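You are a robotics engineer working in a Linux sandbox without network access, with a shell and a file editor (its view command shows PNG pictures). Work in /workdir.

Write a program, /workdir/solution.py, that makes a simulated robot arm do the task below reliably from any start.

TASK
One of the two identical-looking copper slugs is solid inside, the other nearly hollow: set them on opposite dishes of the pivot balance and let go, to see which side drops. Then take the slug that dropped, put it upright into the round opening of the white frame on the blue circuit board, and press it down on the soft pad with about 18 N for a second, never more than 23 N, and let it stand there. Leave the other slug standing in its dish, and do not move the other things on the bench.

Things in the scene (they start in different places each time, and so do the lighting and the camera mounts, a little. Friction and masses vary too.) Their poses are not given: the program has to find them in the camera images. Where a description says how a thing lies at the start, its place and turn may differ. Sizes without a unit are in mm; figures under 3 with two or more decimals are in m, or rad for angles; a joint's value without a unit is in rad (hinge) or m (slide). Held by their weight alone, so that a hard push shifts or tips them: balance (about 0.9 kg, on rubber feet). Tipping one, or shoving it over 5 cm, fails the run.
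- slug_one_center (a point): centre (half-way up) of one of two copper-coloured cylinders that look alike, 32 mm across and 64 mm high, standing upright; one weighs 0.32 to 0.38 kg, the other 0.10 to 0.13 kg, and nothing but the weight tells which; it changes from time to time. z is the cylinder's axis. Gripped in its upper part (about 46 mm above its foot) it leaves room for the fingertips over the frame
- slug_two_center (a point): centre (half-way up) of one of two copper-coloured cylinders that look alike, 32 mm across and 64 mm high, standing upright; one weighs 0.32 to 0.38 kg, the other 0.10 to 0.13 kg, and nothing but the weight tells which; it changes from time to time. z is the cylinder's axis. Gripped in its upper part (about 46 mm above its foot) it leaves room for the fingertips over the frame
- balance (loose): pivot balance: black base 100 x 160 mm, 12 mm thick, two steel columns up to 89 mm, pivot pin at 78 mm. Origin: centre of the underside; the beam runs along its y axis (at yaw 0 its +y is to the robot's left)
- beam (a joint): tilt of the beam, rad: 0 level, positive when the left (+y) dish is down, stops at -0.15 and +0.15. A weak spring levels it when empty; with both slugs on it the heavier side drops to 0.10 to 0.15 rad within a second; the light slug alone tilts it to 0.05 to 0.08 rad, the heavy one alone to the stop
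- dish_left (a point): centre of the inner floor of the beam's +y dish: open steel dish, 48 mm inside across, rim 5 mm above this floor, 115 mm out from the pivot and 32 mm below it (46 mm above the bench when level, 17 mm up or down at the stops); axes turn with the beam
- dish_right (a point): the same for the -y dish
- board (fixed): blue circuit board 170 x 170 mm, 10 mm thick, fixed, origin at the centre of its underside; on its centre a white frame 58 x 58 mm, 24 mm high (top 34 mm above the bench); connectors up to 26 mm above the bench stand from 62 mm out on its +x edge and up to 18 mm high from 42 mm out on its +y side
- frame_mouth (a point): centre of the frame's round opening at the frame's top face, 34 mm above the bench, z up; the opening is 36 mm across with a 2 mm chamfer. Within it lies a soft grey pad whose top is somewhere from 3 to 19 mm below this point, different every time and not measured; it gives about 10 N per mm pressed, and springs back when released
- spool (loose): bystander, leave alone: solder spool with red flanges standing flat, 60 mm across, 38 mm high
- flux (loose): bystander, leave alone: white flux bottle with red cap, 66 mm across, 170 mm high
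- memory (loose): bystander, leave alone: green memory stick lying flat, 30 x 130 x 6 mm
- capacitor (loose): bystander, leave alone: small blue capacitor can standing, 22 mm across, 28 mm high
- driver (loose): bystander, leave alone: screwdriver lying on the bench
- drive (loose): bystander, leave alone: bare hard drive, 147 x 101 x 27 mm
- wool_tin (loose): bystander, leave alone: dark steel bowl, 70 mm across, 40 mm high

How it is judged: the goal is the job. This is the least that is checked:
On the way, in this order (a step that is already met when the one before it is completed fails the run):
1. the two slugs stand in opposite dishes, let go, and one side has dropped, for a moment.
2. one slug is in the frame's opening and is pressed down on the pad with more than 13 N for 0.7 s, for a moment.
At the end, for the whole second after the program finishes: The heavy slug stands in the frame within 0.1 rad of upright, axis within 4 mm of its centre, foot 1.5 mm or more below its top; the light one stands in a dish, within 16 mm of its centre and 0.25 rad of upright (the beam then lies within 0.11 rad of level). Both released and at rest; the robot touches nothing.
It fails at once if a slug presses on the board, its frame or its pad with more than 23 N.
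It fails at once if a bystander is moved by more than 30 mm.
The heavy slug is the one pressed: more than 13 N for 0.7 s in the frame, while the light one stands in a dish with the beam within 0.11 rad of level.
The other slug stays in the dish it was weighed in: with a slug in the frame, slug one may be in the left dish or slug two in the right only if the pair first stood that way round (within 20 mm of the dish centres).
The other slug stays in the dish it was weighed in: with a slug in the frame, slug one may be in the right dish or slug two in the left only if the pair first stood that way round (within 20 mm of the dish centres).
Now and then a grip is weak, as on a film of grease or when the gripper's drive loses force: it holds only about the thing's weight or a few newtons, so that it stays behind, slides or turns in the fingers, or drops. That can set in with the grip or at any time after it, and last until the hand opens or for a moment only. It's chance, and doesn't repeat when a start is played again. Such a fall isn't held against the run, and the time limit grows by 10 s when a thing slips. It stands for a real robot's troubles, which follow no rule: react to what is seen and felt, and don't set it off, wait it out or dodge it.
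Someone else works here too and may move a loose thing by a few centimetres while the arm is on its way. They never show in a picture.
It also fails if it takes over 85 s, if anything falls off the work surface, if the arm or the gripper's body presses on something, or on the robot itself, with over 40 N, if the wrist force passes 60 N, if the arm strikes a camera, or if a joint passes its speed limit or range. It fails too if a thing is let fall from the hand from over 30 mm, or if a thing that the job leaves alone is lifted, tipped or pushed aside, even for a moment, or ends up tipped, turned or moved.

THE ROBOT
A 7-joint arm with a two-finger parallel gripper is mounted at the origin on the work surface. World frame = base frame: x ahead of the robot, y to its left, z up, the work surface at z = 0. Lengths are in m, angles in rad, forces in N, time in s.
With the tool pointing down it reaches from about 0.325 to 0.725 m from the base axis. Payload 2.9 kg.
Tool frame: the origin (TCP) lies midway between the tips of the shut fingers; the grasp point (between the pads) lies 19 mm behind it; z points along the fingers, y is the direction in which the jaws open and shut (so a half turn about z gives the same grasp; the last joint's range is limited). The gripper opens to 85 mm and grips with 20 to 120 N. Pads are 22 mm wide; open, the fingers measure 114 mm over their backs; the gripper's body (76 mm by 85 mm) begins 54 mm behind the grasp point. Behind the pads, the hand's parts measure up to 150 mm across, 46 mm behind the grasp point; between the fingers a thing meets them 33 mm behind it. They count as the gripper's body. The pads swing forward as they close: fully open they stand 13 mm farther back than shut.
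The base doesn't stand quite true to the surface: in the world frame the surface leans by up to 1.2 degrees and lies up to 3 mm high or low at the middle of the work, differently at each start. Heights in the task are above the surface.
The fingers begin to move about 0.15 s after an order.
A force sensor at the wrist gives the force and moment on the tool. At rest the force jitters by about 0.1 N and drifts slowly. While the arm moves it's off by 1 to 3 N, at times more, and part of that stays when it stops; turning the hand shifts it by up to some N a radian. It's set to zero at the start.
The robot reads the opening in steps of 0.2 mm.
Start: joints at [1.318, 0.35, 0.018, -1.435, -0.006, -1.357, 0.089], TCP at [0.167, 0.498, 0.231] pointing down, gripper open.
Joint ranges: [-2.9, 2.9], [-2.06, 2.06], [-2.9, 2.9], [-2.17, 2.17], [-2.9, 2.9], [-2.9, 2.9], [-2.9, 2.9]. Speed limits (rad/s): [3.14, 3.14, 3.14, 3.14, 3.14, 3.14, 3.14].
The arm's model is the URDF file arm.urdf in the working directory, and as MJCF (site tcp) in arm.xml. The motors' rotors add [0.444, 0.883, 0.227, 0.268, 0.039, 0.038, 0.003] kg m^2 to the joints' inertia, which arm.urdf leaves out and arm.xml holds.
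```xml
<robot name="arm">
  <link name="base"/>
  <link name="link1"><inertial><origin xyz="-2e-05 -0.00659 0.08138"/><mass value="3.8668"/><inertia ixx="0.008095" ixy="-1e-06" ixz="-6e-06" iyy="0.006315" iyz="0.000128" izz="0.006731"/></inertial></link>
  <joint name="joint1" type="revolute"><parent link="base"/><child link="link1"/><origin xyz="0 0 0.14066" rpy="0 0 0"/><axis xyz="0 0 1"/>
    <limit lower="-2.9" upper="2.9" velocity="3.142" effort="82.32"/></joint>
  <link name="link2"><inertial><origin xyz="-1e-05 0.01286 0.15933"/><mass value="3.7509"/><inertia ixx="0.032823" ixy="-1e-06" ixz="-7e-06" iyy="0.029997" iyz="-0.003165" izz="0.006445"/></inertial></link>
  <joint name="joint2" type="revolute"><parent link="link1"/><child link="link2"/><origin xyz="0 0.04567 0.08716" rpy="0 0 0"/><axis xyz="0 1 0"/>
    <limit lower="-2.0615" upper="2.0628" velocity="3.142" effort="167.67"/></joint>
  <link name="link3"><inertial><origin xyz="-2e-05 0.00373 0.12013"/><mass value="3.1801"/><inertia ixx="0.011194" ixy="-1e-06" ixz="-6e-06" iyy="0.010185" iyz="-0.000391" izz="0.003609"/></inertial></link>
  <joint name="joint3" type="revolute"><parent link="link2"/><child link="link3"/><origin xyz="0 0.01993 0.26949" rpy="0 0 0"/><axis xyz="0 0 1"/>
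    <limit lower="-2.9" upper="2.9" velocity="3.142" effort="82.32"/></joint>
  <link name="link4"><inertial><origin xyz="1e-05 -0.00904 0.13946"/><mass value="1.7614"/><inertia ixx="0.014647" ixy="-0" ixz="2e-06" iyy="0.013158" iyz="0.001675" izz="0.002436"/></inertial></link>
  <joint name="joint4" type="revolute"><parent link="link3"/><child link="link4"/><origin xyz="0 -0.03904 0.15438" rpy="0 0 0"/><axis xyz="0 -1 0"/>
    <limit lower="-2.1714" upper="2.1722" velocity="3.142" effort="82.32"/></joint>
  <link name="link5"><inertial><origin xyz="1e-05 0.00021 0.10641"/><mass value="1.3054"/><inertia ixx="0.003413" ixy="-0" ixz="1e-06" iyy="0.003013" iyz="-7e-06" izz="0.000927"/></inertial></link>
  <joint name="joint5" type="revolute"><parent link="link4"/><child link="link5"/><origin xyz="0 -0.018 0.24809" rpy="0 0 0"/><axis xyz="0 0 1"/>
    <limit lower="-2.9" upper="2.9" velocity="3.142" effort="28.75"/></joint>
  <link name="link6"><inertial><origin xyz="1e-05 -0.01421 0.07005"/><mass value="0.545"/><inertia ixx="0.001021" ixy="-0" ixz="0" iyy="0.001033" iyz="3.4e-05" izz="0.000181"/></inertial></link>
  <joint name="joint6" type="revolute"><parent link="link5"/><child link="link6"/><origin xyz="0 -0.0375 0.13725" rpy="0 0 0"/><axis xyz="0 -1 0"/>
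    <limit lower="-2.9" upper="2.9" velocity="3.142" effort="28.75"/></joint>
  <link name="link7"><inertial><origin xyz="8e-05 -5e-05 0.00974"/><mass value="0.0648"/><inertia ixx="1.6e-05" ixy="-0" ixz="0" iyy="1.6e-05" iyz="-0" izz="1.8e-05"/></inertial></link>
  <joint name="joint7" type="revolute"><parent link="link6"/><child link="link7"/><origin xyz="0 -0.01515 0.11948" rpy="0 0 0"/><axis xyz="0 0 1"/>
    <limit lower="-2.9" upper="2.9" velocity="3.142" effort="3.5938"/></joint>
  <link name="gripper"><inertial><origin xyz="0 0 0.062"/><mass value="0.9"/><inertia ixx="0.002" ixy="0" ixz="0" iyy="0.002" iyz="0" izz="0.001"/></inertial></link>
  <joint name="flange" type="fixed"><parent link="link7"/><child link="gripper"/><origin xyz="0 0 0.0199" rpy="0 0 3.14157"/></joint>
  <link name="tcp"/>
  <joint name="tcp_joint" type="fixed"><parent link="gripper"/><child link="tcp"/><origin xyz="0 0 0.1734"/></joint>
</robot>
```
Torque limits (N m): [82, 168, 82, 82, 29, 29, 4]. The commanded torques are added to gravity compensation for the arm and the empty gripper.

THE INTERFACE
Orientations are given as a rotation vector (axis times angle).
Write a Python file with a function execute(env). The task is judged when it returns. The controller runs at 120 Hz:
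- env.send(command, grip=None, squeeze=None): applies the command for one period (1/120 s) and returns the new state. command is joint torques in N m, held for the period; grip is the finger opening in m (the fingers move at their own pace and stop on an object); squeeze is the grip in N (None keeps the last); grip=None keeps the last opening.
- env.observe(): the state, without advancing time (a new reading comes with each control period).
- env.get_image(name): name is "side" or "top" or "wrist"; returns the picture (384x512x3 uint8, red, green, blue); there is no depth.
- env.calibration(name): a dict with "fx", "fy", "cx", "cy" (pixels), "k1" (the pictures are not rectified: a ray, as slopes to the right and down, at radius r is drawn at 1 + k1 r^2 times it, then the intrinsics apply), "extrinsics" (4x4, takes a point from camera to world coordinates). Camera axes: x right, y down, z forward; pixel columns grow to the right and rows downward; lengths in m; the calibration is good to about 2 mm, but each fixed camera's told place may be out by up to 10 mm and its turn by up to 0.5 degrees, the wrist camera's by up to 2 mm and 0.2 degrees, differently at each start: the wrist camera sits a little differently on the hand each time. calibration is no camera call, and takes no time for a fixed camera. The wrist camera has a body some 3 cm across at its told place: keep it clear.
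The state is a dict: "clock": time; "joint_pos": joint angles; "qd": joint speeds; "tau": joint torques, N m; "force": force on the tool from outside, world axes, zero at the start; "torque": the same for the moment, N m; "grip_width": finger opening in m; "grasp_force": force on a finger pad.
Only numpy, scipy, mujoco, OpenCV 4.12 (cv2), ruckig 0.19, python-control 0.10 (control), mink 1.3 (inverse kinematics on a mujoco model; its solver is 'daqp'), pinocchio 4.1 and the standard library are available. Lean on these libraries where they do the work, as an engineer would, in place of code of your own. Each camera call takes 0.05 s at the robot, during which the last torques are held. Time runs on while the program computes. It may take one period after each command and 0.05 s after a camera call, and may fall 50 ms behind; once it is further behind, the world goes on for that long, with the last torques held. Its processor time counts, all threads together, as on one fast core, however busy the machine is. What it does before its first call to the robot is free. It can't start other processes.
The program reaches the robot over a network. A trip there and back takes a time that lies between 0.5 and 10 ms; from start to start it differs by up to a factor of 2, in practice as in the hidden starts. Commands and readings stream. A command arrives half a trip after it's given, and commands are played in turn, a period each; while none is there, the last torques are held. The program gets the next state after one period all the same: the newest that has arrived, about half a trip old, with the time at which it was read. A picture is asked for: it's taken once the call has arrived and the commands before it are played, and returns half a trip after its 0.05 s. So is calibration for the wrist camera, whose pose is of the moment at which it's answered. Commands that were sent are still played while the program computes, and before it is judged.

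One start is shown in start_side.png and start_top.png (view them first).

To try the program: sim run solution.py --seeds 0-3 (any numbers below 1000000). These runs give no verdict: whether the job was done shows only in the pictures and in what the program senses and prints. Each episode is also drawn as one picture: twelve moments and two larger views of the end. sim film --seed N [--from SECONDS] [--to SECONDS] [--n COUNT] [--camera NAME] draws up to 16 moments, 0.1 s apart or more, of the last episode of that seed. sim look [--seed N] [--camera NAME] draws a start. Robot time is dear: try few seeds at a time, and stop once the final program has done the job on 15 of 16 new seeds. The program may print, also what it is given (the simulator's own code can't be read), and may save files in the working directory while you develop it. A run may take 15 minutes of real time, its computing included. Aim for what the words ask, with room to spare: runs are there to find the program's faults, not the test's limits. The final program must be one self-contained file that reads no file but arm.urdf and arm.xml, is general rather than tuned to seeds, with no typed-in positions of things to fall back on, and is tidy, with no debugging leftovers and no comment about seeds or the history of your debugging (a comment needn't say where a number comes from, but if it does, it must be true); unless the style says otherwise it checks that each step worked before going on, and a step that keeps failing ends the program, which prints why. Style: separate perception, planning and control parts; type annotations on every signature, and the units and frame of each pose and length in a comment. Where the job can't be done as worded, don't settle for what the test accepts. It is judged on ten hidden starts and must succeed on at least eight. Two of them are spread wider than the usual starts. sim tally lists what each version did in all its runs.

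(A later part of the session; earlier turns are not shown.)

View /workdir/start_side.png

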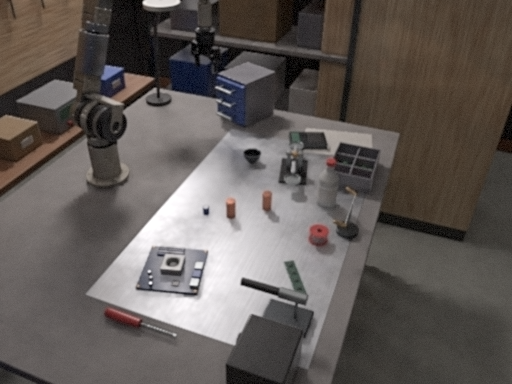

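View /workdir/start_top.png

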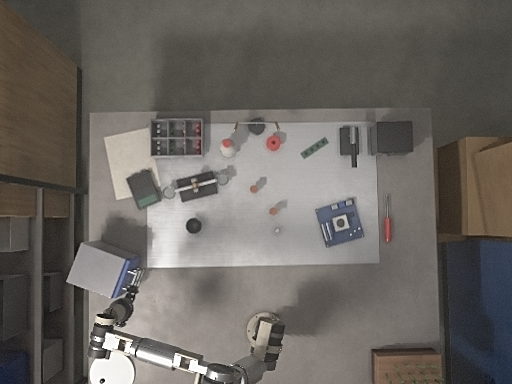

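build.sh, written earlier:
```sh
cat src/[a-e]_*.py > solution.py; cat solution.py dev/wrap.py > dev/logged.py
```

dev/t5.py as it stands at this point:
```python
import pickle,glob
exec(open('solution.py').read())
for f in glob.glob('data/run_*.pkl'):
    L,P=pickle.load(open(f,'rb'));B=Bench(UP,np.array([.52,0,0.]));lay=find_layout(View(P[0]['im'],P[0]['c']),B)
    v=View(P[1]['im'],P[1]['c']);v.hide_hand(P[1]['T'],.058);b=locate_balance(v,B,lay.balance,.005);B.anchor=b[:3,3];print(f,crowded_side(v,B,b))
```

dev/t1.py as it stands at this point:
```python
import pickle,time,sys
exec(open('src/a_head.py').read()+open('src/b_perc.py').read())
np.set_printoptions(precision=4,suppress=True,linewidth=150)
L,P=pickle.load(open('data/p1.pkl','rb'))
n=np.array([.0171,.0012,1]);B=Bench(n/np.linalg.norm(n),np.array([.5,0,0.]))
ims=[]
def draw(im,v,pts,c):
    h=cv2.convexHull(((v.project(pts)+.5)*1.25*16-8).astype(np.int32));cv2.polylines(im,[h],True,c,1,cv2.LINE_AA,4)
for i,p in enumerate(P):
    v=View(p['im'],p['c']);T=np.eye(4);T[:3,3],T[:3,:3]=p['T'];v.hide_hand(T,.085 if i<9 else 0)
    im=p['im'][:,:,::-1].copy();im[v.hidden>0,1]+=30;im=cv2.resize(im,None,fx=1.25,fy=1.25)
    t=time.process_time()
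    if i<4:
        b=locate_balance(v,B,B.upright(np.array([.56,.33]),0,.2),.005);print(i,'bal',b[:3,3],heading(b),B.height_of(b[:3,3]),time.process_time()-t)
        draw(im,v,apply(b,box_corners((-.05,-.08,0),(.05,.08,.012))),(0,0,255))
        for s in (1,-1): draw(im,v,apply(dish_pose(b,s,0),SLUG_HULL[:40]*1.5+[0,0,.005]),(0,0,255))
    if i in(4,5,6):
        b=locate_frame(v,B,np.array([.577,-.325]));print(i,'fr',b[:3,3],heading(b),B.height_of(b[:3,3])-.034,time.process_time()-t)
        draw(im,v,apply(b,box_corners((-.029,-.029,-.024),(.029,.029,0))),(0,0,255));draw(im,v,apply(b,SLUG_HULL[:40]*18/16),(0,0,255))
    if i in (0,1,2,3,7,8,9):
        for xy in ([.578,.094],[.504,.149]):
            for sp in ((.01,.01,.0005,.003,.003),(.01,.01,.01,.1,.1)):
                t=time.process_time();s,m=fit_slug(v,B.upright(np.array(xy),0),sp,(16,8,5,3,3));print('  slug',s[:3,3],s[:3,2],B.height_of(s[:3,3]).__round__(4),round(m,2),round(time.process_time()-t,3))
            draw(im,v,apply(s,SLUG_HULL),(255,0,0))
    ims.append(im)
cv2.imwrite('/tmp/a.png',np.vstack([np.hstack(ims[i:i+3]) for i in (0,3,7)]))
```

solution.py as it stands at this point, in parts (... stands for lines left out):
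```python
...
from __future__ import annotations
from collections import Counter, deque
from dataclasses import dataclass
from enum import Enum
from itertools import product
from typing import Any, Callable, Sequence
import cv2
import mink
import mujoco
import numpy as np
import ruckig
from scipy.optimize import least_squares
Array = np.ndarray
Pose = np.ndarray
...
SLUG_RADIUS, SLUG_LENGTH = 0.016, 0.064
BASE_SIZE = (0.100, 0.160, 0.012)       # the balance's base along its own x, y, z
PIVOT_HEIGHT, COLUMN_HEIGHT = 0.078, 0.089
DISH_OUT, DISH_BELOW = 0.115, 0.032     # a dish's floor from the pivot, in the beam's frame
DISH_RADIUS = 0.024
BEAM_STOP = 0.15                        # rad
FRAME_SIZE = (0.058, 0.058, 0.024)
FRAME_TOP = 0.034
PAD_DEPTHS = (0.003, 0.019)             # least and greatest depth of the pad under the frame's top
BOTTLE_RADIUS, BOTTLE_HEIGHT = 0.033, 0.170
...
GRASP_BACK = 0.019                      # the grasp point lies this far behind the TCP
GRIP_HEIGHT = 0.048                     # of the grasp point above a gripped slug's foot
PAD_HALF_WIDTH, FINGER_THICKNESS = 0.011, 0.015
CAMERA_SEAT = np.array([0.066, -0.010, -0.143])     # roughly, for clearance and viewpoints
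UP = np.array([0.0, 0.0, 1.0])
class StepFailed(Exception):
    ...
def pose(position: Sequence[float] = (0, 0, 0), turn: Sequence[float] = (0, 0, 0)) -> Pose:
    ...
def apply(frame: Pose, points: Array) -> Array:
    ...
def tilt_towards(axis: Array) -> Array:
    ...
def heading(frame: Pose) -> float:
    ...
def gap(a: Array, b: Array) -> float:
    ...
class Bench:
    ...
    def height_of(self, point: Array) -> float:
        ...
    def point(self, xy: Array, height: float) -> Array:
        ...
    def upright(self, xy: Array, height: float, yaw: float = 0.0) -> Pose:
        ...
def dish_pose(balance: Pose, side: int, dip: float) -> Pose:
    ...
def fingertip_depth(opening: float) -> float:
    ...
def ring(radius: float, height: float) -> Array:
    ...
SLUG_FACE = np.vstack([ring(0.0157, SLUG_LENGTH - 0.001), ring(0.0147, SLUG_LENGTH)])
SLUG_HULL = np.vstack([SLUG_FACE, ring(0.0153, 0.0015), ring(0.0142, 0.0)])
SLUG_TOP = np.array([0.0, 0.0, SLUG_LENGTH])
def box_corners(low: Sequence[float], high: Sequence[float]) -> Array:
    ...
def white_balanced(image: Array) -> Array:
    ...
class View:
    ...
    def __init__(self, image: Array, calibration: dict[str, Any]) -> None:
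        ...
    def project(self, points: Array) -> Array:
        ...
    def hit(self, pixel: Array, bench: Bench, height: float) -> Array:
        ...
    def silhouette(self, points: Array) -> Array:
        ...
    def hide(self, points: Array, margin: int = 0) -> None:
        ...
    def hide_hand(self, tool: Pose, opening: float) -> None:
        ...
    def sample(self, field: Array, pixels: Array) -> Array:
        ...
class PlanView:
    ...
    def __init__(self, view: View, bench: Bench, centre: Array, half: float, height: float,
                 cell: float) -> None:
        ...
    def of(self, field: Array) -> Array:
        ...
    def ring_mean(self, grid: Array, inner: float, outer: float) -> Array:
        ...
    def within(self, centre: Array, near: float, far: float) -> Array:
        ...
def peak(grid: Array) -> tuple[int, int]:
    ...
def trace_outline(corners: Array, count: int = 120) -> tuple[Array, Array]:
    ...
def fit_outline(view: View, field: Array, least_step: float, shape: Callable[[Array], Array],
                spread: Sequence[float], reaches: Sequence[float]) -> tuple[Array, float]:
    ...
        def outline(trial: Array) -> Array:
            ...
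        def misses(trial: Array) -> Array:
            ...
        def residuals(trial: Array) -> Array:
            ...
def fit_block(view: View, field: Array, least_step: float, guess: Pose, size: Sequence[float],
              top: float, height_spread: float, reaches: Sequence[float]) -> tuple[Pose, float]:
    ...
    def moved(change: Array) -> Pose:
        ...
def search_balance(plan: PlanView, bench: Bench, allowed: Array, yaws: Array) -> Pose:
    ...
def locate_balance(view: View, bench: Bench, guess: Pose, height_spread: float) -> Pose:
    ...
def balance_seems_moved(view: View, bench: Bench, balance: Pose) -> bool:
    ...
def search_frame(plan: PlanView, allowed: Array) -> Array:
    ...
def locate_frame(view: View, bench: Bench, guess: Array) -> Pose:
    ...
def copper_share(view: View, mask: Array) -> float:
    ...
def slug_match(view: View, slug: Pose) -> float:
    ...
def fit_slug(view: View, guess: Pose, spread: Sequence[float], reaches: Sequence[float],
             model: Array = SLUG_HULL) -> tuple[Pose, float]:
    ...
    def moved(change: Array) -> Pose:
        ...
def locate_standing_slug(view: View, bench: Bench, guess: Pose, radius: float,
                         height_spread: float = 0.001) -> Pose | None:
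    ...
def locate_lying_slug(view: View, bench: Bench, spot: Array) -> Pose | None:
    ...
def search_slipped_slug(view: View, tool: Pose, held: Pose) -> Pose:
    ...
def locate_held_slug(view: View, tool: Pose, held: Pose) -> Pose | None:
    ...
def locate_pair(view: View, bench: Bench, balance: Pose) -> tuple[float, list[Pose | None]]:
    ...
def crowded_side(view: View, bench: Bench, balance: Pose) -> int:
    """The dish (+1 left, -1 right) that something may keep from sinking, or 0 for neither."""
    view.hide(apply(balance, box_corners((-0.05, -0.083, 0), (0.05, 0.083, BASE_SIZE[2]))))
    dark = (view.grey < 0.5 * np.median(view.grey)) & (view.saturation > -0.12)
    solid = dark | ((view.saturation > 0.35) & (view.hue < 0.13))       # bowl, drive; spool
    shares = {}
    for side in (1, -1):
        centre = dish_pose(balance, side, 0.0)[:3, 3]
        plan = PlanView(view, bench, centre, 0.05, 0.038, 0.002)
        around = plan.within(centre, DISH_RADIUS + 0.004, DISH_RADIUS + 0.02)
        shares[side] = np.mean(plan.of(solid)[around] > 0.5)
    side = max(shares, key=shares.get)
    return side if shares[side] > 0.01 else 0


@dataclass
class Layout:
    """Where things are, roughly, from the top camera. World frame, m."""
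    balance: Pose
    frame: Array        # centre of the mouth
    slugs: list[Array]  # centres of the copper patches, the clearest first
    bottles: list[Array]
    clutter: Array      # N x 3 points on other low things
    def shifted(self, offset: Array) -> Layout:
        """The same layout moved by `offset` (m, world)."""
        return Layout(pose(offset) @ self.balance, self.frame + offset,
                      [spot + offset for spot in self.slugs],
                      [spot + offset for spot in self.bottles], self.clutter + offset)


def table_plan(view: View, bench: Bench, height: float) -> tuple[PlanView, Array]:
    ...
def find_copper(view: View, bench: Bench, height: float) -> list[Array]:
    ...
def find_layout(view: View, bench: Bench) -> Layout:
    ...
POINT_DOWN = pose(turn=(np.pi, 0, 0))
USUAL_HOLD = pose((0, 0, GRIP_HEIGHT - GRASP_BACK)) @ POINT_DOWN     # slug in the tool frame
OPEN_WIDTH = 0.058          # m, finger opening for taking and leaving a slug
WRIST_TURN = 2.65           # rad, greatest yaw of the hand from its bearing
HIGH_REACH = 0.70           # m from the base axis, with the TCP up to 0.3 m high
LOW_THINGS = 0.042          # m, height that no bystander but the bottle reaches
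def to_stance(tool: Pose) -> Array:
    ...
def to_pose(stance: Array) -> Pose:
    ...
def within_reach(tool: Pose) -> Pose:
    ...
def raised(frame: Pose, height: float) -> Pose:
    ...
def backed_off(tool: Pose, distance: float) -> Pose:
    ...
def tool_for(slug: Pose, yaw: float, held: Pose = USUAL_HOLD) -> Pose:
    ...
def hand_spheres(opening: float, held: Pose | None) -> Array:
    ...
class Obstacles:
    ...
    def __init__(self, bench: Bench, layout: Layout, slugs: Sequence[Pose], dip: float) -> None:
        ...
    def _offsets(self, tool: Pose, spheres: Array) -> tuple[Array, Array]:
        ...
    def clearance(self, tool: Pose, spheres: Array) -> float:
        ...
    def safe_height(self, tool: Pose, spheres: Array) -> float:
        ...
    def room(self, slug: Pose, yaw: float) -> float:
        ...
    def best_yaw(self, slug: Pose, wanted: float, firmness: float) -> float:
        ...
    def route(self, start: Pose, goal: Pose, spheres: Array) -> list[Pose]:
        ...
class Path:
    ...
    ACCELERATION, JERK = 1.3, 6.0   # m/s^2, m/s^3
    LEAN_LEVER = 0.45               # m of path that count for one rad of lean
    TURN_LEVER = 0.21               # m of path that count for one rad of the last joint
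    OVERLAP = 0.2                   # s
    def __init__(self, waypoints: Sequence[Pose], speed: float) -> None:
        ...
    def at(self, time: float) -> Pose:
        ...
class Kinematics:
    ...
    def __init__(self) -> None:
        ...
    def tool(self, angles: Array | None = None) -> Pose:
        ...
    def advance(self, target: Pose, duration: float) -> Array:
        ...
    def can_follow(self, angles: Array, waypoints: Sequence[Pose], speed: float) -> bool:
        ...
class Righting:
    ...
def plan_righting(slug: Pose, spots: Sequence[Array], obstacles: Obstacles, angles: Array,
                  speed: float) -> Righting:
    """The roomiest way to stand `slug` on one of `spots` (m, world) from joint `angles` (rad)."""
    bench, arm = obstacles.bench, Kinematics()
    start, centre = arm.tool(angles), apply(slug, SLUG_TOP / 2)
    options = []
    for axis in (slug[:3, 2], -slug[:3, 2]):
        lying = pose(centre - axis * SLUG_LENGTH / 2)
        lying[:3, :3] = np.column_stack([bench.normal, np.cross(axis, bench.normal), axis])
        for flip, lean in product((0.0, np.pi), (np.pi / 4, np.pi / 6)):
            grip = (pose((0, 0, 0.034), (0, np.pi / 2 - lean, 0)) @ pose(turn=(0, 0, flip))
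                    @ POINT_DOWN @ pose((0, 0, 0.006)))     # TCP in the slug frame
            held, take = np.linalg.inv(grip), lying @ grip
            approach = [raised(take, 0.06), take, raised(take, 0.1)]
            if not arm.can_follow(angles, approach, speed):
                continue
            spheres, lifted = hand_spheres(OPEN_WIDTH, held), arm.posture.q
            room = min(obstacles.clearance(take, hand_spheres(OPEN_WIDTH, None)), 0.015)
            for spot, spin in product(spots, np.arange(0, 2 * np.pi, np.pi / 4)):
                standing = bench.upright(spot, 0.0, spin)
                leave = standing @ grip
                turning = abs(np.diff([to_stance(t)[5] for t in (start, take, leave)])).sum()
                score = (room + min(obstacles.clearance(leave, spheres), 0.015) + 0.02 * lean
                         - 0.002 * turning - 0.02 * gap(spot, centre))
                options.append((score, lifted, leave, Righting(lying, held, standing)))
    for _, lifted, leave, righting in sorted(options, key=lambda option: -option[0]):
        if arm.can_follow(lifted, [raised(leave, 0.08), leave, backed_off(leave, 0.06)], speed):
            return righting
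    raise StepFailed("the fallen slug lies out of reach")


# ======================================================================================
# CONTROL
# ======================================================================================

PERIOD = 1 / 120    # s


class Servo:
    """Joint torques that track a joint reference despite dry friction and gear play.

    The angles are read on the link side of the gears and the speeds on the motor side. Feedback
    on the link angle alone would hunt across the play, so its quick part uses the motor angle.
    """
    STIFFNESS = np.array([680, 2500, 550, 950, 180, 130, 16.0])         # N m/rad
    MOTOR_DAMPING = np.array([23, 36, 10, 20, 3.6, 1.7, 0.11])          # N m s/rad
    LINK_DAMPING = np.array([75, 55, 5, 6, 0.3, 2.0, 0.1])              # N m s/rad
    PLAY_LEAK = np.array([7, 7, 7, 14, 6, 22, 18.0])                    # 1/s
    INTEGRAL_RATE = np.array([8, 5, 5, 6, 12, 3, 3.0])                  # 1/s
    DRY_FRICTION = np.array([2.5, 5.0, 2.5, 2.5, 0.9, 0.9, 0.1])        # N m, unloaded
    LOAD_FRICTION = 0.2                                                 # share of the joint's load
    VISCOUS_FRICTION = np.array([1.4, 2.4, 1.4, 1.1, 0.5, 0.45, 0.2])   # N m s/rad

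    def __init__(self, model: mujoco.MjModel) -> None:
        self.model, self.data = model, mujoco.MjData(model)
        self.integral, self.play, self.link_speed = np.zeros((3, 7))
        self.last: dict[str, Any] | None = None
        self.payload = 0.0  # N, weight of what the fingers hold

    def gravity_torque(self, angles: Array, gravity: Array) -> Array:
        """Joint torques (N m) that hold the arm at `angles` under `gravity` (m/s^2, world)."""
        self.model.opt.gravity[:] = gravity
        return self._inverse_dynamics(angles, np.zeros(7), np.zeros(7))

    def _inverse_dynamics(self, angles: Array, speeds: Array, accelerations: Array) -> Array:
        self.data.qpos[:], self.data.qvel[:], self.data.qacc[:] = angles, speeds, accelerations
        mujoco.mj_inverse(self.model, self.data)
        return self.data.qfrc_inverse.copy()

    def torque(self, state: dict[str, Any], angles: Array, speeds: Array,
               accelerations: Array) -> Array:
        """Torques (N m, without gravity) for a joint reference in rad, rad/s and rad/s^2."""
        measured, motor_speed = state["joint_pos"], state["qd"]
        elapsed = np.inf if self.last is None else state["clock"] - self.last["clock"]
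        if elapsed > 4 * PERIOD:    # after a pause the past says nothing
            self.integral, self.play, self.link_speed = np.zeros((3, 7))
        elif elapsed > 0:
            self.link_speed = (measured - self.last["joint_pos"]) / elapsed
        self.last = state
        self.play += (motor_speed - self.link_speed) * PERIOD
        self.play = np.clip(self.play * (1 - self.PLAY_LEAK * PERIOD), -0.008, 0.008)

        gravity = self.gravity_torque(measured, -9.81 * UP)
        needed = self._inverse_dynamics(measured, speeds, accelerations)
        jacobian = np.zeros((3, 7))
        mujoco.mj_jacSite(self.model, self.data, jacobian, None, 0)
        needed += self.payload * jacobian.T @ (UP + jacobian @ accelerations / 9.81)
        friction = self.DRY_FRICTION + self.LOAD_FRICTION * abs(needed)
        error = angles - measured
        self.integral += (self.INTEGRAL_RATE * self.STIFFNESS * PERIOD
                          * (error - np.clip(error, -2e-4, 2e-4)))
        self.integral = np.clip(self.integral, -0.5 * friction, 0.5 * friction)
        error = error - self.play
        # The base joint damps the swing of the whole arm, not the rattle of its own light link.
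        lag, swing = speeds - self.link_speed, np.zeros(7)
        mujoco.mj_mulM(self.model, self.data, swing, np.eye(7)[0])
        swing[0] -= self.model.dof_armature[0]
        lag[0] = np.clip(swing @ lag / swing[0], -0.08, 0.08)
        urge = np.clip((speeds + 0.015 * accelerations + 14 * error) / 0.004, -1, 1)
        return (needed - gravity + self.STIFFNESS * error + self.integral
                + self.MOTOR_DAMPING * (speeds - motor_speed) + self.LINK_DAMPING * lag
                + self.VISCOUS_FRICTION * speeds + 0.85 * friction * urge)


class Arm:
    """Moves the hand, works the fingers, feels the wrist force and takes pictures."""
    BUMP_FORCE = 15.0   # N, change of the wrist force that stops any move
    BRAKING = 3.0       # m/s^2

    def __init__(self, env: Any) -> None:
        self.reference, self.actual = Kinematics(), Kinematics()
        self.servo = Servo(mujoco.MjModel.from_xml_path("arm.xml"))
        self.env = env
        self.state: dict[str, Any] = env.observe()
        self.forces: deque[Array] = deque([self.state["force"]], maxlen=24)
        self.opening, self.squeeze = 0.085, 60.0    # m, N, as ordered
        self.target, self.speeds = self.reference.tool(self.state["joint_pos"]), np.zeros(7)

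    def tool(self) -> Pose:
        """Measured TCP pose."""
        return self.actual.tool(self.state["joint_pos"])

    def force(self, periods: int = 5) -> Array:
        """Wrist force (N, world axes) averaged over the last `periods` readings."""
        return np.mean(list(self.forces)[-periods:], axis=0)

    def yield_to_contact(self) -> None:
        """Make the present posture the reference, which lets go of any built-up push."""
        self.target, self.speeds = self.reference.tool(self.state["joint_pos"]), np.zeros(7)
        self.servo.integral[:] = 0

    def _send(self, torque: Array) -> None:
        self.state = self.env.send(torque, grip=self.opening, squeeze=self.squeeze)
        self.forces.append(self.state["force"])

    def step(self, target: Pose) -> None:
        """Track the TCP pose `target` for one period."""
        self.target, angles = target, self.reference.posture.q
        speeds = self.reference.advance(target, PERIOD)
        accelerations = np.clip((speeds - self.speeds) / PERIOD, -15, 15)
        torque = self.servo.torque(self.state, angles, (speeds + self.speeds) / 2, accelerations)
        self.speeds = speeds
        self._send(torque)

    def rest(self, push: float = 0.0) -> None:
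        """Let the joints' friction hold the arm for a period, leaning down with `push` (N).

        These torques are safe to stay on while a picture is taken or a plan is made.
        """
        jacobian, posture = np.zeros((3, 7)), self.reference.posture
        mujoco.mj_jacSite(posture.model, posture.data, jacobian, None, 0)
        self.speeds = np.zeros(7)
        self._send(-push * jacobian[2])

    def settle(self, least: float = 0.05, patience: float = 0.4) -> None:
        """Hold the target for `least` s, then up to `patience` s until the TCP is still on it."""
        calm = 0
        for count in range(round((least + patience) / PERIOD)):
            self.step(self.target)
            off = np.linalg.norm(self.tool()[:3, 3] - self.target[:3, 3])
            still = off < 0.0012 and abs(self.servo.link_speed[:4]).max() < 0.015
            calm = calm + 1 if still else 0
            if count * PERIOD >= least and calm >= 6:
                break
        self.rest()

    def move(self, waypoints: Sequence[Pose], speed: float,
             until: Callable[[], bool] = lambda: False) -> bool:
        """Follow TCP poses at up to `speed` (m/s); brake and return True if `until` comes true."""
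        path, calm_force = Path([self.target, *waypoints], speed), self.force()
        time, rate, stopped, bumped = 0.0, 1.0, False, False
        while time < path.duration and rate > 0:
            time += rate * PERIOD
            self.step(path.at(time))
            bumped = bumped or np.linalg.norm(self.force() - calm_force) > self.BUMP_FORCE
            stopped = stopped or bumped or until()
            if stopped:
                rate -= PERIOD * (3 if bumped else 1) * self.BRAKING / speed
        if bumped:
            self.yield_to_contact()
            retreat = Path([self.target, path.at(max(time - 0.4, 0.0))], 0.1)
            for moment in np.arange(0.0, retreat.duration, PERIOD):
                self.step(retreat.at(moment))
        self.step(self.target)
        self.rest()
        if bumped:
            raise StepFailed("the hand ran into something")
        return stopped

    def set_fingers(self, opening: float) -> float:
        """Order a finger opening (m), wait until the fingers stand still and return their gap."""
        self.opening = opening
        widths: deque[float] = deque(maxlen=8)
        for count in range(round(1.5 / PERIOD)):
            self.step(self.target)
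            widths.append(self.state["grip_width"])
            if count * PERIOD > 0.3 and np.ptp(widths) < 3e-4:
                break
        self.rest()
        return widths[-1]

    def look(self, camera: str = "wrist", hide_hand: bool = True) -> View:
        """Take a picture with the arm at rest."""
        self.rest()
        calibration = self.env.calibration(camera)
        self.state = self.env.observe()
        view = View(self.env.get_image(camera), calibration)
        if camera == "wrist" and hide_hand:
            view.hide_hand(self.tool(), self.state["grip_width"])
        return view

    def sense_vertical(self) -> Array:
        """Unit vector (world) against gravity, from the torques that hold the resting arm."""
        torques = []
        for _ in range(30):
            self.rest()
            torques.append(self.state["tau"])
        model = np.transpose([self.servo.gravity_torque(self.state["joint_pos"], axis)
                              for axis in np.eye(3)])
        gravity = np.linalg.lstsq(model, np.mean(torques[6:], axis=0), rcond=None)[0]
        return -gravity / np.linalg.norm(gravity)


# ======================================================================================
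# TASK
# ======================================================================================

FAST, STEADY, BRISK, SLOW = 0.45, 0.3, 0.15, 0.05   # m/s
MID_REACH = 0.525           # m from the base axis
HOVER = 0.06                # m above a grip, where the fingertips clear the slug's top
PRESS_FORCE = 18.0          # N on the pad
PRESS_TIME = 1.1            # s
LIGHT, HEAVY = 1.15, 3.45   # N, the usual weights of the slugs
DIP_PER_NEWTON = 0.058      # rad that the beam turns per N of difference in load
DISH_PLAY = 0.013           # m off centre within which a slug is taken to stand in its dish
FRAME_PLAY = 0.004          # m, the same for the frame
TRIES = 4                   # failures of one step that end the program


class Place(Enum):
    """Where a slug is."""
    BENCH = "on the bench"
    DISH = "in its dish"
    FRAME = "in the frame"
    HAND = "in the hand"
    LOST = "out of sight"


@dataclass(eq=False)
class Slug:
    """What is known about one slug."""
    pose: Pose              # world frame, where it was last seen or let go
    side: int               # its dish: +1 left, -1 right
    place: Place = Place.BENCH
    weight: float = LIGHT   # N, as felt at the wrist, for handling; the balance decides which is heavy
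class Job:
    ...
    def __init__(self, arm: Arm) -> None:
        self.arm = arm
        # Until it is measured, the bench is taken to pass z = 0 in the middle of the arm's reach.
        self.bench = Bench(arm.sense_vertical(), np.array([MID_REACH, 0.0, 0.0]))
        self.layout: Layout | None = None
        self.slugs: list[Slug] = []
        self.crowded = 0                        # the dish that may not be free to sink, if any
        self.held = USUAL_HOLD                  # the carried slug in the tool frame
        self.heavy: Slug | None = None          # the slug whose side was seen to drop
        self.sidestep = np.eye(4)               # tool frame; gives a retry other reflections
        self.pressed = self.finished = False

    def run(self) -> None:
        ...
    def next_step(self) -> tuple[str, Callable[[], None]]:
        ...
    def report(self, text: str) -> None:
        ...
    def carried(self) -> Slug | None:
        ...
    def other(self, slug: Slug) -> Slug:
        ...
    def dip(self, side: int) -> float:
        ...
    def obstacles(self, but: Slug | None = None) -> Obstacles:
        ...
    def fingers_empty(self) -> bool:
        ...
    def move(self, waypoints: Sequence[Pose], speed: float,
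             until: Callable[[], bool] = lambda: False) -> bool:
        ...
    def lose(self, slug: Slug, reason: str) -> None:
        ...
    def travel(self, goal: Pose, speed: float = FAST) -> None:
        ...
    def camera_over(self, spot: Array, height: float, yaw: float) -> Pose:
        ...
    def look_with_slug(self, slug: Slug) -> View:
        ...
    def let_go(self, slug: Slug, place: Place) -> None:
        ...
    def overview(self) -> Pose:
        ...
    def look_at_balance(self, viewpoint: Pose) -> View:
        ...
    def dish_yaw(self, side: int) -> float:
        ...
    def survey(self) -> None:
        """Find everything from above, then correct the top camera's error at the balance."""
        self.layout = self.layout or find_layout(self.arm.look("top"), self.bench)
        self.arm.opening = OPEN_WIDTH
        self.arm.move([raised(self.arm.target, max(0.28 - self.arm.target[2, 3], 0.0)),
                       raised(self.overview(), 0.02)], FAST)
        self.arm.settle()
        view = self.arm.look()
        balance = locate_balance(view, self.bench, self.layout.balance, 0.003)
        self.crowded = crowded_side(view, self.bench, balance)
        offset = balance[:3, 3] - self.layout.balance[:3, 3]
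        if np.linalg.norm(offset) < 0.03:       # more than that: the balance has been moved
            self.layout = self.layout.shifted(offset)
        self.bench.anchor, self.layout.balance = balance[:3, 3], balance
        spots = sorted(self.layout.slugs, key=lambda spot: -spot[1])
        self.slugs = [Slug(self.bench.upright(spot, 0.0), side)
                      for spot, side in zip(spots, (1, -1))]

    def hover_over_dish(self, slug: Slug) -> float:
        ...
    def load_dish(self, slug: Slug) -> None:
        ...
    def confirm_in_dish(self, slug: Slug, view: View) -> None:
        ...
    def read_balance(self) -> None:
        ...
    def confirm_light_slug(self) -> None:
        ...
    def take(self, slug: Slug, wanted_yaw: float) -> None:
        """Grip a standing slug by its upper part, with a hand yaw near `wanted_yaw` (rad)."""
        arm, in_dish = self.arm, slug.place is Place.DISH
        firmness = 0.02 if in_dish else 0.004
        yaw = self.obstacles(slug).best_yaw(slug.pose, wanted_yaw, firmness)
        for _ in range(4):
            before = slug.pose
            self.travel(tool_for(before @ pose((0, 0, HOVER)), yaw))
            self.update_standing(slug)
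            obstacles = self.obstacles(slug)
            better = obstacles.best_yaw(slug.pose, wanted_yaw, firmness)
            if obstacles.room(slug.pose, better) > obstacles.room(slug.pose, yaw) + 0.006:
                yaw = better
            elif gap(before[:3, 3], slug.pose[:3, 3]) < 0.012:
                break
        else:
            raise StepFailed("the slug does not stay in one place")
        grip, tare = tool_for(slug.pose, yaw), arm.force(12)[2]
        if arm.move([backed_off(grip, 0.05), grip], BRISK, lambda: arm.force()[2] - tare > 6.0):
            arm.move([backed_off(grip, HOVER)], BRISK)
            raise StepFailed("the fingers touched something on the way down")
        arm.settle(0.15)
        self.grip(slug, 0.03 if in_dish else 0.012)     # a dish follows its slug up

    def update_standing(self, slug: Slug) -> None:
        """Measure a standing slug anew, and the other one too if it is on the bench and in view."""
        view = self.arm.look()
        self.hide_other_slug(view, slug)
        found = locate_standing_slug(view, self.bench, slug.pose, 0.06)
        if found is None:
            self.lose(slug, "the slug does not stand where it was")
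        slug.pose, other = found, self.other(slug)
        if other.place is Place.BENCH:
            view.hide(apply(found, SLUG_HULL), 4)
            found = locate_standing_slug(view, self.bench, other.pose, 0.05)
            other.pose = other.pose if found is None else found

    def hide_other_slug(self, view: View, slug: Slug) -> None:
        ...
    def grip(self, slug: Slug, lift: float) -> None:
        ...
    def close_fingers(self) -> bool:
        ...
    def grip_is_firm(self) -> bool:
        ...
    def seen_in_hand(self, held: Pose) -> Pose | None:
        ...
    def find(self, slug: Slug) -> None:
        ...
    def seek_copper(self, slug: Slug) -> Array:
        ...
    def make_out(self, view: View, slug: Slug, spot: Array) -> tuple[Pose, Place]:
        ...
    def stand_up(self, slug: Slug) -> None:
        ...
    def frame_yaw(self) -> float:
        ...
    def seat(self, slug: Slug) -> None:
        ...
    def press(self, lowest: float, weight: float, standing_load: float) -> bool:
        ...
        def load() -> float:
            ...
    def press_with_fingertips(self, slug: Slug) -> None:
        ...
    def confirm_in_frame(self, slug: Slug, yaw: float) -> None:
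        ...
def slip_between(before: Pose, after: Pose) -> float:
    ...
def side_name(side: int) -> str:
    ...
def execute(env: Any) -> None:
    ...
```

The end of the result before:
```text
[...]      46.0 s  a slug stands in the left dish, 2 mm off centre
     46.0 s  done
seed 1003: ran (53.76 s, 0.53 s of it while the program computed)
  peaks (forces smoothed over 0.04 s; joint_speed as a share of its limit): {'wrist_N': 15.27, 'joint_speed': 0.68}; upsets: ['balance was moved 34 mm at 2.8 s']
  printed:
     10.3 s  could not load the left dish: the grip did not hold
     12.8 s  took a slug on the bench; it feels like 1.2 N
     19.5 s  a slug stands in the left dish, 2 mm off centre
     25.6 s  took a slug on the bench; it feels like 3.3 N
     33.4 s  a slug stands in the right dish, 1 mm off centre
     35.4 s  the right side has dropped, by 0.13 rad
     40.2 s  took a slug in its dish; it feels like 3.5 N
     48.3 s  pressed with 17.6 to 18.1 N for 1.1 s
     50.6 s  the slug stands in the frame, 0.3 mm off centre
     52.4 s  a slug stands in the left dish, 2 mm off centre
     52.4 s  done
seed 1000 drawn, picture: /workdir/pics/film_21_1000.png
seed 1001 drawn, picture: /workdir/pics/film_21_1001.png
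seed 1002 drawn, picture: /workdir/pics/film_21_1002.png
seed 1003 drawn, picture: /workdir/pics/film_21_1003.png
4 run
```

```bash
cd /workdir && cat > dev/t14.py <<'E'
import pickle,glob,sys
exec(open('solution.py').read())
np.set_printoptions(precision=1,suppress=True,linewidth=200)
for f in sorted(glob.glob('data/run_*.pkl')):
    L,P=pickle.load(open(f,'rb'));m=Servo(mujoco.MjModel.from_xml_path('arm.xml'))
    A=np.transpose([m.gravity_torque(L[20]['joint_pos'],a) for a in np.eye(3)]);g=np.linalg.lstsq(A,np.mean([l['tau'] for l in L[6:24]],0),rcond=None)[0]
    B=Bench(-g/np.linalg.norm(g),np.array([.52,0,0.]));lay=find_layout(View(P[0]['im'],P[0]['c']),B)
    def V(p): v=View(p['im'],p['c']);v.hide_hand(p['T'],p['s']['grip_width']);return v
    try:
        b=locate_balance(V(P[1]),B,lay.balance,.003);B.anchor=b[:3,3]
        sp=max(lay.slugs,key=lambda s:s[1]);s=locate_standing_slug(V(P[2]),B,B.upright(sp,0),.06)
        near=[p for p in P if p['n']=='wrist' and gap(p['T'][:3,3],lay.frame)<.09 and p['s']['clock']>30 and p['s']['grip_width']>.05]
        fr=locate_frame(V(near[-1]),B,lay.frame)
        print(f,'bal',(b[:2,3]-lay.balance[:2,3])*1e3,'slug',(s[:2,3]-sp[:2])*1e3,'frame',(fr[:2,3]-lay.frame[:2])*1e3)
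    except Exception as e: print(f,repr(e))
E
python dev/t14.py
```

```text
data/run_10398.pkl bal [  7.5 -17.2] slug [  7.8 -18.4] frame [  7.5 -20. ]
data/run_27257.pkl bal [ 1.2 -3.1] slug [2.3 0.1] frame [ 3.4 -4.6]
data/run_28828.pkl bal [-7.3 -1.1] slug [-11.3   4.3] frame [-4.2  0.2]
data/run_53329.pkl bal [2.  2.3] slug [1.1 7.8] frame [4.  2.1]
data/run_56274.pkl bal [ 2.2 17.5] slug [ 4.1 19.8] frame [-1.8 17.7]
data/run_59071.pkl bal [1.6 6.4] slug [-0.7  8.8] frame [0.5 6.7]
data/run_65651.pkl bal [ 1.4 -1.7] slug [0.7 7. ] frame [1.9 0.7]
data/run_72306.pkl bal [-14.4  -3.7] slug [-10.    2.4] frame [-14.1  -5.6]
data/run_7661.pkl bal [ 4.7 -1.4] slug [ 6.3 -0.3] frame [12.7 -3. ]
data/run_87607.pkl bal [-14.9   7. ] slug [-11.8  10.8] frame [-17.8   3. ]
data/run_93830.pkl bal [-0.3  7.6] slug [-1.4 10.5] frame [3.3 4.8]
data/run_95109.pkl bal [-15.   34.5] slug [-0.  12.4] frame [-0.9 12.4]
data/run_96613.pkl bal [10.6 -5. ] slug [ 5.9 -3. ] frame [ 5.3 -7. ]
data/run_9985.pkl bal [-5.1 14.6] slug [-1.7 21.2] frame [-0.7 14.7]
```

```bash
cd /workdir && python - <<'E'
def edit(f,pairs):
    s=open(f).read()
    for a,b in pairs:
        assert s.count(a)==1,(f,s.count(a),a)
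        s=s.replace(a,b)
    open(f,'w').write(s)
edit('src/b_perc.py',[('''        """The same layout moved by `offset` (m, world)."""
        return Layout(pose(offset) @ self.balance, self.frame + offset,
                      [spot + offset for spot in self.slugs],
''','''        """The layout with everything but the balance moved by `offset` (m, world)."""
        return Layout(self.balance, self.frame + offset, [spot + offset for spot in self.slugs],
'''),
('''    """Where things are, roughly, from the top camera. World frame, m."""''','''    """Where things are, first from the top camera and then refined. World frame, m."""'''),
('''    bottles: list[Array]
    clutter: Array      # N x 3 points on other low things''','''    bottles: list[Array]    # centres of the caps
    clutter: Array          # N x 3 points on other low things'''),
('''    frame: Array        # centre of the mouth
    slugs: list[Array]  # centres of the copper patches, the clearest first''','''    frame: Array            # centre of the mouth
    slugs: list[Array]      # centres of the copper patches at the start'''),
])
edit('src/e_task.py',[
("# N, as felt at the wrist, for handling; the balance decides which is heavy","# N, as felt, for handling; the balance decides which is heavy"),
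('''"""Find everything from above, then correct the top camera's error at the balance."""''','''"""Find everything from above, then measure the balance and the bench's height closely."""'''),
('''        offset = balance[:3, 3] - self.layout.balance[:3, 3]
        if np.linalg.norm(offset) < 0.03:       # more than that: the balance has been moved
            self.layout = self.layout.shifted(offset)
''',''),
('''        self.pressed = self.finished = False
''','''        self.aligned = False                    # whether the top camera's error is corrected
        self.pressed = self.finished = False
'''),
('''        slug.pose, other = found, self.other(slug)
        if other.place''','''        offset, other = found[:3, 3] - slug.pose[:3, 3], self.other(slug)
        if not self.aligned and np.linalg.norm(offset) < TOP_CAMERA_ERROR:
            self.layout, other.pose = self.layout.shifted(offset), pose(offset) @ other.pose
        slug.pose, self.aligned = found, True
        if other.place'''),
('''        """Measure a standing slug anew, and the other one too if it is on the bench and in view."""''',
'''        """Measure a standing slug anew, and the other one too if it is on the bench and in view.

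        The first such measurement also tells by how much the top camera misplaced everything.
        """'''),
("DISH_PLAY = 0.013 ","TOP_CAMERA_ERROR = 0.03     # m at most; a thing that is further off has been moved\nDISH_PLAY = 0.013 "),
('''            arm.move([backed_off(grip, HOVER)], BRISK)
            raise StepFailed("the fingers touched something on the way down")''','''            tips = np.outer((1, -1), (0, (OPEN_WIDTH + FINGER_THICKNESS) / 2, 0))
            self.layout.clutter = np.vstack([self.layout.clutter, apply(grip, tips)])
            arm.move([backed_off(grip, HOVER)], BRISK)
            raise StepFailed("the fingers touched something on the way down")'''),
])
E
sh build.sh; awk 'length>100{print FILENAME": "FNR": "length}' solution.py; sed -n '/^# TASK/,$p' solution.py | sed -n 1,330p
```

```text
# TASK
# ======================================================================================

FAST, STEADY, BRISK, SLOW = 0.45, 0.3, 0.15, 0.05   # m/s
MID_REACH = 0.525           # m from the base axis
HOVER = 0.06                # m above a grip, where the fingertips clear the slug's top
PRESS_FORCE = 18.0          # N on the pad
PRESS_TIME = 1.1            # s
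LIGHT, HEAVY = 1.15, 3.45   # N, the usual weights of the slugs
DIP_PER_NEWTON = 0.058      # rad that the beam turns per N of difference in load
TOP_CAMERA_ERROR = 0.03     # m at most; a thing that is further off has been moved
DISH_PLAY = 0.013           # m off centre within which a slug is taken to stand in its dish
FRAME_PLAY = 0.004          # m, the same for the frame
TRIES = 4                   # failures of one step that end the program


class Place(Enum):
    """Where a slug is."""
    BENCH = "on the bench"
    DISH = "in its dish"
    FRAME = "in the frame"
    HAND = "in the hand"
    LOST = "out of sight"


@dataclass(eq=False)
class Slug:
    """What is known about one slug."""
    pose: Pose              # world frame, where it was last seen or let go
    side: int               # its dish: +1 left, -1 right
    place: Place = Place.BENCH
    weight: float = LIGHT   # N, as felt, for handling; the balance decides which is heavy


class Job:
    """The steps of the task, chosen from what is known about the two slugs."""

    def __init__(self, arm: Arm) -> None:
        self.arm = arm
        # Until it is measured, the bench is taken to pass z = 0 in the middle of the arm's reach.
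        self.bench = Bench(arm.sense_vertical(), np.array([MID_REACH, 0.0, 0.0]))
        self.layout: Layout | None = None
        self.slugs: list[Slug] = []
        self.crowded = 0                        # the dish that may not be free to sink, if any
        self.held = USUAL_HOLD                  # the carried slug in the tool frame
        self.heavy: Slug | None = None          # the slug whose side was seen to drop
        self.sidestep = np.eye(4)               # tool frame; gives a retry other reflections
        self.aligned = False                    # whether the top camera's error is corrected
        self.pressed = self.finished = False

    def run(self) -> None:
        """Do the next step until the job is done; a failed step is taken up again."""
        failures: Counter[str] = Counter()
        while not self.finished:
            name, step = self.next_step()
            try:
                step()
                self.sidestep = np.eye(4)
            except StepFailed as reason:
                failures[name] += 1
                self.sidestep = pose((0, 0.012 * (-1) ** failures[name], -0.01 * failures[name]))
                self.report(f"could not {name}: {reason}")
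                if failures[name] >= TRIES:
                    raise StepFailed(f"failed {TRIES} times to {name}: {reason}") from reason

    def next_step(self) -> tuple[str, Callable[[], None]]:
        """The name of the step that is due, and the step."""
        if not self.slugs:
            return "survey the bench", self.survey
        for slug in self.slugs:
            if slug is not self.heavy and slug.place is not Place.DISH:
                return f"load the {side_name(slug.side)} dish", lambda: self.load_dish(slug)
        if self.heavy is None:
            return "read the balance", self.read_balance
        if self.heavy.place is not Place.FRAME:
            return "seat the heavy slug", lambda: self.seat(self.heavy)
        if not self.pressed:
            return "press the seated slug", lambda: self.press_with_fingertips(self.heavy)
        return "confirm the light slug", self.confirm_light_slug

    def report(self, text: str) -> None:
        """Print a line of progress."""
        print(f"{self.arm.state['clock']:5.1f} s  {text}")

    # ---- getting about ----

    def carried(self) -> Slug | None:
        """The slug in the hand, if any."""
        return next((slug for slug in self.slugs if slug.place is Place.HAND), None)

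    def other(self, slug: Slug) -> Slug:
        """The slug that is not `slug`."""
        return next(other for other in self.slugs if other is not slug)

    def dip(self, side: int) -> float:
        """Expected fall (rad) of one side of the beam under its present load."""
        load = sum(slug.weight * slug.side for slug in self.slugs if slug.place is Place.DISH)
        return float(np.clip(side * load * DIP_PER_NEWTON, -BEAM_STOP, BEAM_STOP))

    def obstacles(self, but: Slug | None = None) -> Obstacles:
        """Everything on the bench, leaving out one slug if `but` is given."""
        slugs = [slug.pose for slug in self.slugs
                 if slug is not but and slug.place is not Place.HAND]
        return Obstacles(self.bench, self.layout, slugs, self.dip(1))

    def fingers_empty(self) -> bool:
        """Whether the fingers have closed further than a slug allows."""
        return self.arm.state["grip_width"] < 1.6 * SLUG_RADIUS

    def move(self, waypoints: Sequence[Pose], speed: float,
             until: Callable[[], bool] = lambda: False) -> bool:
        """Like Arm.move, but fails as soon as a carried slug is gone."""
        slug = self.carried()
        stopped = self.arm.move(waypoints, speed,
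                                lambda: until() or (slug is not None and self.fingers_empty()))
        if slug is not None and self.fingers_empty():
            self.lose(slug, "the slug fell from the fingers")
        return stopped

    def lose(self, slug: Slug, reason: str) -> None:
        """Note that a slug must be sought again, and fail the step."""
        if slug.place is Place.HAND:
            slug.pose = self.bench.upright(self.arm.tool()[:3, 3], 0.0)
            self.arm.servo.payload = 0.0
        slug.place = Place.LOST
        raise StepFailed(reason)

    def travel(self, goal: Pose, speed: float = FAST) -> None:
        """Go to a TCP pose, over whatever is in the way."""
        carrying = self.carried() is not None
        if not carrying:
            self.arm.opening = OPEN_WIDTH
        spheres = hand_spheres(self.arm.opening, self.held if carrying else None)
        self.move(self.obstacles().route(self.arm.target, goal, spheres), speed)
        self.arm.settle()

    def camera_over(self, spot: Array, height: float, yaw: float) -> Pose:
        """TCP pose, `height` (m) above the bench at `yaw` (rad), that looks down on `spot` (m)."""
        return (self.bench.upright(spot, height, yaw) @ POINT_DOWN
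                @ pose((-0.055, -CAMERA_SEAT[1], 0)) @ self.sidestep)

    def look_with_slug(self, slug: Slug) -> View:
        """Take a wrist picture, measure the carried slug in it and blank it out."""
        if self.fingers_empty():
            self.lose(slug, "the slug fell from the fingers")
        view, tool = self.arm.look(hide_hand=False), self.arm.tool()
        held = locate_held_slug(view, tool, self.held)
        if held is None:    # go on with the last measurement; the moves that follow feel their way
            self.report("the slug in the fingers was not made out")
        else:
            if slip_between(self.held, held) > 0.004:
                self.report(f"the slug has slipped by {1e3 * slip_between(self.held, held):.0f} mm")
            self.held = held
        slug.pose = tool @ self.held
        view.hide_hand(tool, self.arm.state["grip_width"])
        view.hide(apply(slug.pose, SLUG_HULL), 4)
        return view

    def let_go(self, slug: Slug, place: Place) -> None:
        """Open the fingers and draw the hand back."""
        slug.pose, slug.place = self.arm.tool() @ self.held, place
        self.arm.servo.payload = 0.0
        self.arm.set_fingers(OPEN_WIDTH)
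        self.arm.move([backed_off(self.arm.target, HOVER)], STEADY)

    # ---- the balance ----

    def overview(self) -> Pose:
        """TCP pose from which the wrist camera sees the whole balance."""
        return within_reach(self.layout.balance @ pose((-0.04, 0, 0.24)) @ POINT_DOWN
                            @ self.sidestep)

    def look_at_balance(self, viewpoint: Pose) -> View:
        """Go to a TCP pose from which the hub is in view, and measure the balance anew."""
        self.travel(viewpoint)
        slug = self.carried()
        view = self.arm.look() if slug is None else self.look_with_slug(slug)
        self.layout.balance = locate_balance(view, self.bench, self.layout.balance, 0.0005)
        return view

    def dish_yaw(self, side: int) -> float:
        """Hand yaw (rad) with the jaws across the beam and the camera facing the pivot."""
        return heading(self.layout.balance) - side * np.pi / 2

    def survey(self) -> None:
        """Find everything from above, then measure the balance and the bench's height closely."""
        self.layout = self.layout or find_layout(self.arm.look("top"), self.bench)
        self.arm.opening = OPEN_WIDTH
        self.arm.move([raised(self.arm.target, max(0.28 - self.arm.target[2, 3], 0.0)),
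                       raised(self.overview(), 0.02)], FAST)
        self.arm.settle()
        view = self.arm.look()
        balance = locate_balance(view, self.bench, self.layout.balance, 0.003)
        self.crowded = crowded_side(view, self.bench, balance)
        self.bench.anchor, self.layout.balance = balance[:3, 3], balance
        spots = sorted(self.layout.slugs, key=lambda spot: -spot[1])
        self.slugs = [Slug(self.bench.upright(spot, 0.0), side)
                      for spot, side in zip(spots, (1, -1))]

    def hover_over_dish(self, slug: Slug) -> float:
        """Find the balance and bring the carried slug over its dish; return the hand yaw (rad)."""
        side, dip = slug.side, self.dip(slug.side)
        for _ in range(2):
            try:
                self.look_at_balance(self.camera_over(
                    self.layout.balance[:3, 3], COLUMN_HEIGHT + 0.02 + self.held[2, 3],
                    self.dish_yaw(side)))
            except StepFailed:
                if slug.place is not Place.HAND:
                    raise
                self.look_at_balance(self.overview())
            dish = dish_pose(self.layout.balance, side, dip)
            yaw = self.obstacles().best_yaw(dish, self.dish_yaw(side), 0.02)
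            self.travel(tool_for(dish @ pose((0, 0, 0.03)), yaw, self.held))
            if not balance_seems_moved(self.look_with_slug(slug), self.bench, self.layout.balance):
                break
        return yaw

    def load_dish(self, slug: Slug) -> None:
        """Stand a slug in its dish, riding the dish down until it bears the slug's weight."""
        if slug.place is Place.LOST:
            return self.find(slug)
        if slug.place is not Place.HAND:
            self.take(slug, self.dish_yaw(slug.side))
        other = self.other(slug)
        first = self.heavy is None and other.place is not Place.DISH
        if first and self.crowded == (slug.side if slug.weight == HEAVY else other.side):
            slug.side, other.side = other.side, slug.side   # the heavier one needs room to sink
        side, dip = slug.side, self.dip(slug.side)
        yaw = self.hover_over_dish(slug)
        above, below = (tool_for(dish_pose(self.layout.balance, side, angle), yaw, self.held)
                        for angle in (dip - 0.05, BEAM_STOP + 0.05))
        tare = self.arm.force(12)[2]
        self.move([above], BRISK, lambda: self.arm.force()[2] - tare > 6.0)
        self.arm.settle(0.1)
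        if not self.move([below], SLOW, lambda: self.arm.force(8)[2] - tare > slug.weight):
            raise StepFailed("the dish did not take the slug's weight")
        floor = dish_pose(self.layout.balance, side, 0.075)[2, 3]
        if first and slug.weight == HEAVY and (self.arm.tool() @ self.held)[2, 3] > floor:
            self.crowded = side
            self.move([backed_off(self.arm.target, 0.02)], SLOW)
            raise StepFailed("something keeps the dish from sinking")
        self.let_go(slug, Place.DISH)
        self.arm.settle()
        self.confirm_in_dish(slug, self.arm.look())

    def confirm_in_dish(self, slug: Slug, view: View) -> None:
        """See in a wrist view that a slug stands in its dish."""
        dish = dish_pose(self.layout.balance, slug.side, self.dip(slug.side))
        found = locate_standing_slug(view, self.bench, dish, 0.02, 0.002)
        if found is None or gap(found[:3, 3], dish[:3, 3]) > DISH_PLAY:
            self.lose(slug, "the slug does not stand in its dish")
        slug.pose = found
        self.report(f"a slug stands in the {side_name(slug.side)} dish, "
                    f"{1e3 * gap(found[:3, 3], dish[:3, 3]):.0f} mm off centre")

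    def read_balance(self) -> None:
        """See which side has dropped."""
        view = self.look_at_balance(self.overview())
        dip, pair = locate_pair(view, self.bench, self.layout.balance)
        self.slugs.sort(key=lambda slug: -slug.side)
        for slug, found in zip(self.slugs, pair):
            if found is None:
                self.lose(slug, f"no slug stands in the {side_name(slug.side)} dish")
        if abs(dip) < 0.06:
            raise StepFailed("neither side has dropped")
        self.heavy = self.slugs[0 if dip > 0 else 1]
        for slug in self.slugs:
            slug.weight = HEAVY if slug is self.heavy else LIGHT
        for slug in self.slugs:
            slug.pose = dish_pose(self.layout.balance, slug.side, self.dip(slug.side))
        self.report(f"the {side_name(self.heavy.side)} side has dropped, by {abs(dip):.2f} rad")

    def confirm_light_slug(self) -> None:
        """See, from well above, that the light slug still stands in its dish."""
        light = self.other(self.heavy)
        try:
            self.confirm_in_dish(light, self.look_at_balance(self.overview()))
        finally:
            self.pressed = light.place is Place.DISH    # else press again once it is back
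        self.finished = True
        self.report("done")

    # ---- taking a slug ----

    def take(self, slug: Slug, wanted_yaw: float) -> None:
        """Grip a standing slug by its upper part, with a hand yaw near `wanted_yaw` (rad)."""
        arm, in_dish = self.arm, slug.place is Place.DISH
        firmness = 0.02 if in_dish else 0.004
        yaw = self.obstacles(slug).best_yaw(slug.pose, wanted_yaw, firmness)
        for _ in range(4):
            before = slug.pose
            self.travel(tool_for(before @ pose((0, 0, HOVER)), yaw))
            self.update_standing(slug)
            obstacles = self.obstacles(slug)
            better = obstacles.best_yaw(slug.pose, wanted_yaw, firmness)
            if obstacles.room(slug.pose, better) > obstacles.room(slug.pose, yaw) + 0.006:
                yaw = better
            elif gap(before[:3, 3], slug.pose[:3, 3]) < 0.012:
                break
        else:
            raise StepFailed("the slug does not stay in one place")
        grip, tare = tool_for(slug.pose, yaw), arm.force(12)[2]
        if arm.move([backed_off(grip, 0.05), grip], BRISK, lambda: arm.force()[2] - tare > 6.0):
            tips = np.outer((1, -1), (0, (OPEN_WIDTH + FINGER_THICKNESS) / 2, 0))
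            self.layout.clutter = np.vstack([self.layout.clutter, apply(grip, tips)])
            arm.move([backed_off(grip, HOVER)], BRISK)
            raise StepFailed("the fingers touched something on the way down")
        arm.settle(0.15)
        self.grip(slug, 0.03 if in_dish else 0.012)     # a dish follows its slug up

    def update_standing(self, slug: Slug) -> None:
        """Measure a standing slug anew, and the other one too if it is on the bench and in view.

        The first such measurement also tells by how much the top camera misplaced everything.
        """
        view = self.arm.look()
        self.hide_other_slug(view, slug)
        found = locate_standing_slug(view, self.bench, slug.pose, 0.06)
        if found is None:
            self.lose(slug, "the slug does not stand where it was")
        offset, other = found[:3, 3] - slug.pose[:3, 3], self.other(slug)
        if not self.aligned and np.linalg.norm(offset) < TOP_CAMERA_ERROR:
            self.layout, other.pose = self.layout.shifted(offset), pose(offset) @ other.pose
        slug.pose, self.aligned = found, True
        if other.place is Place.BENCH:
            view.hide(apply(found, SLUG_HULL), 4)
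            found = locate_standing_slug(view, self.bench, other.pose, 0.05)
            other.pose = other.pose if found is None else found
```

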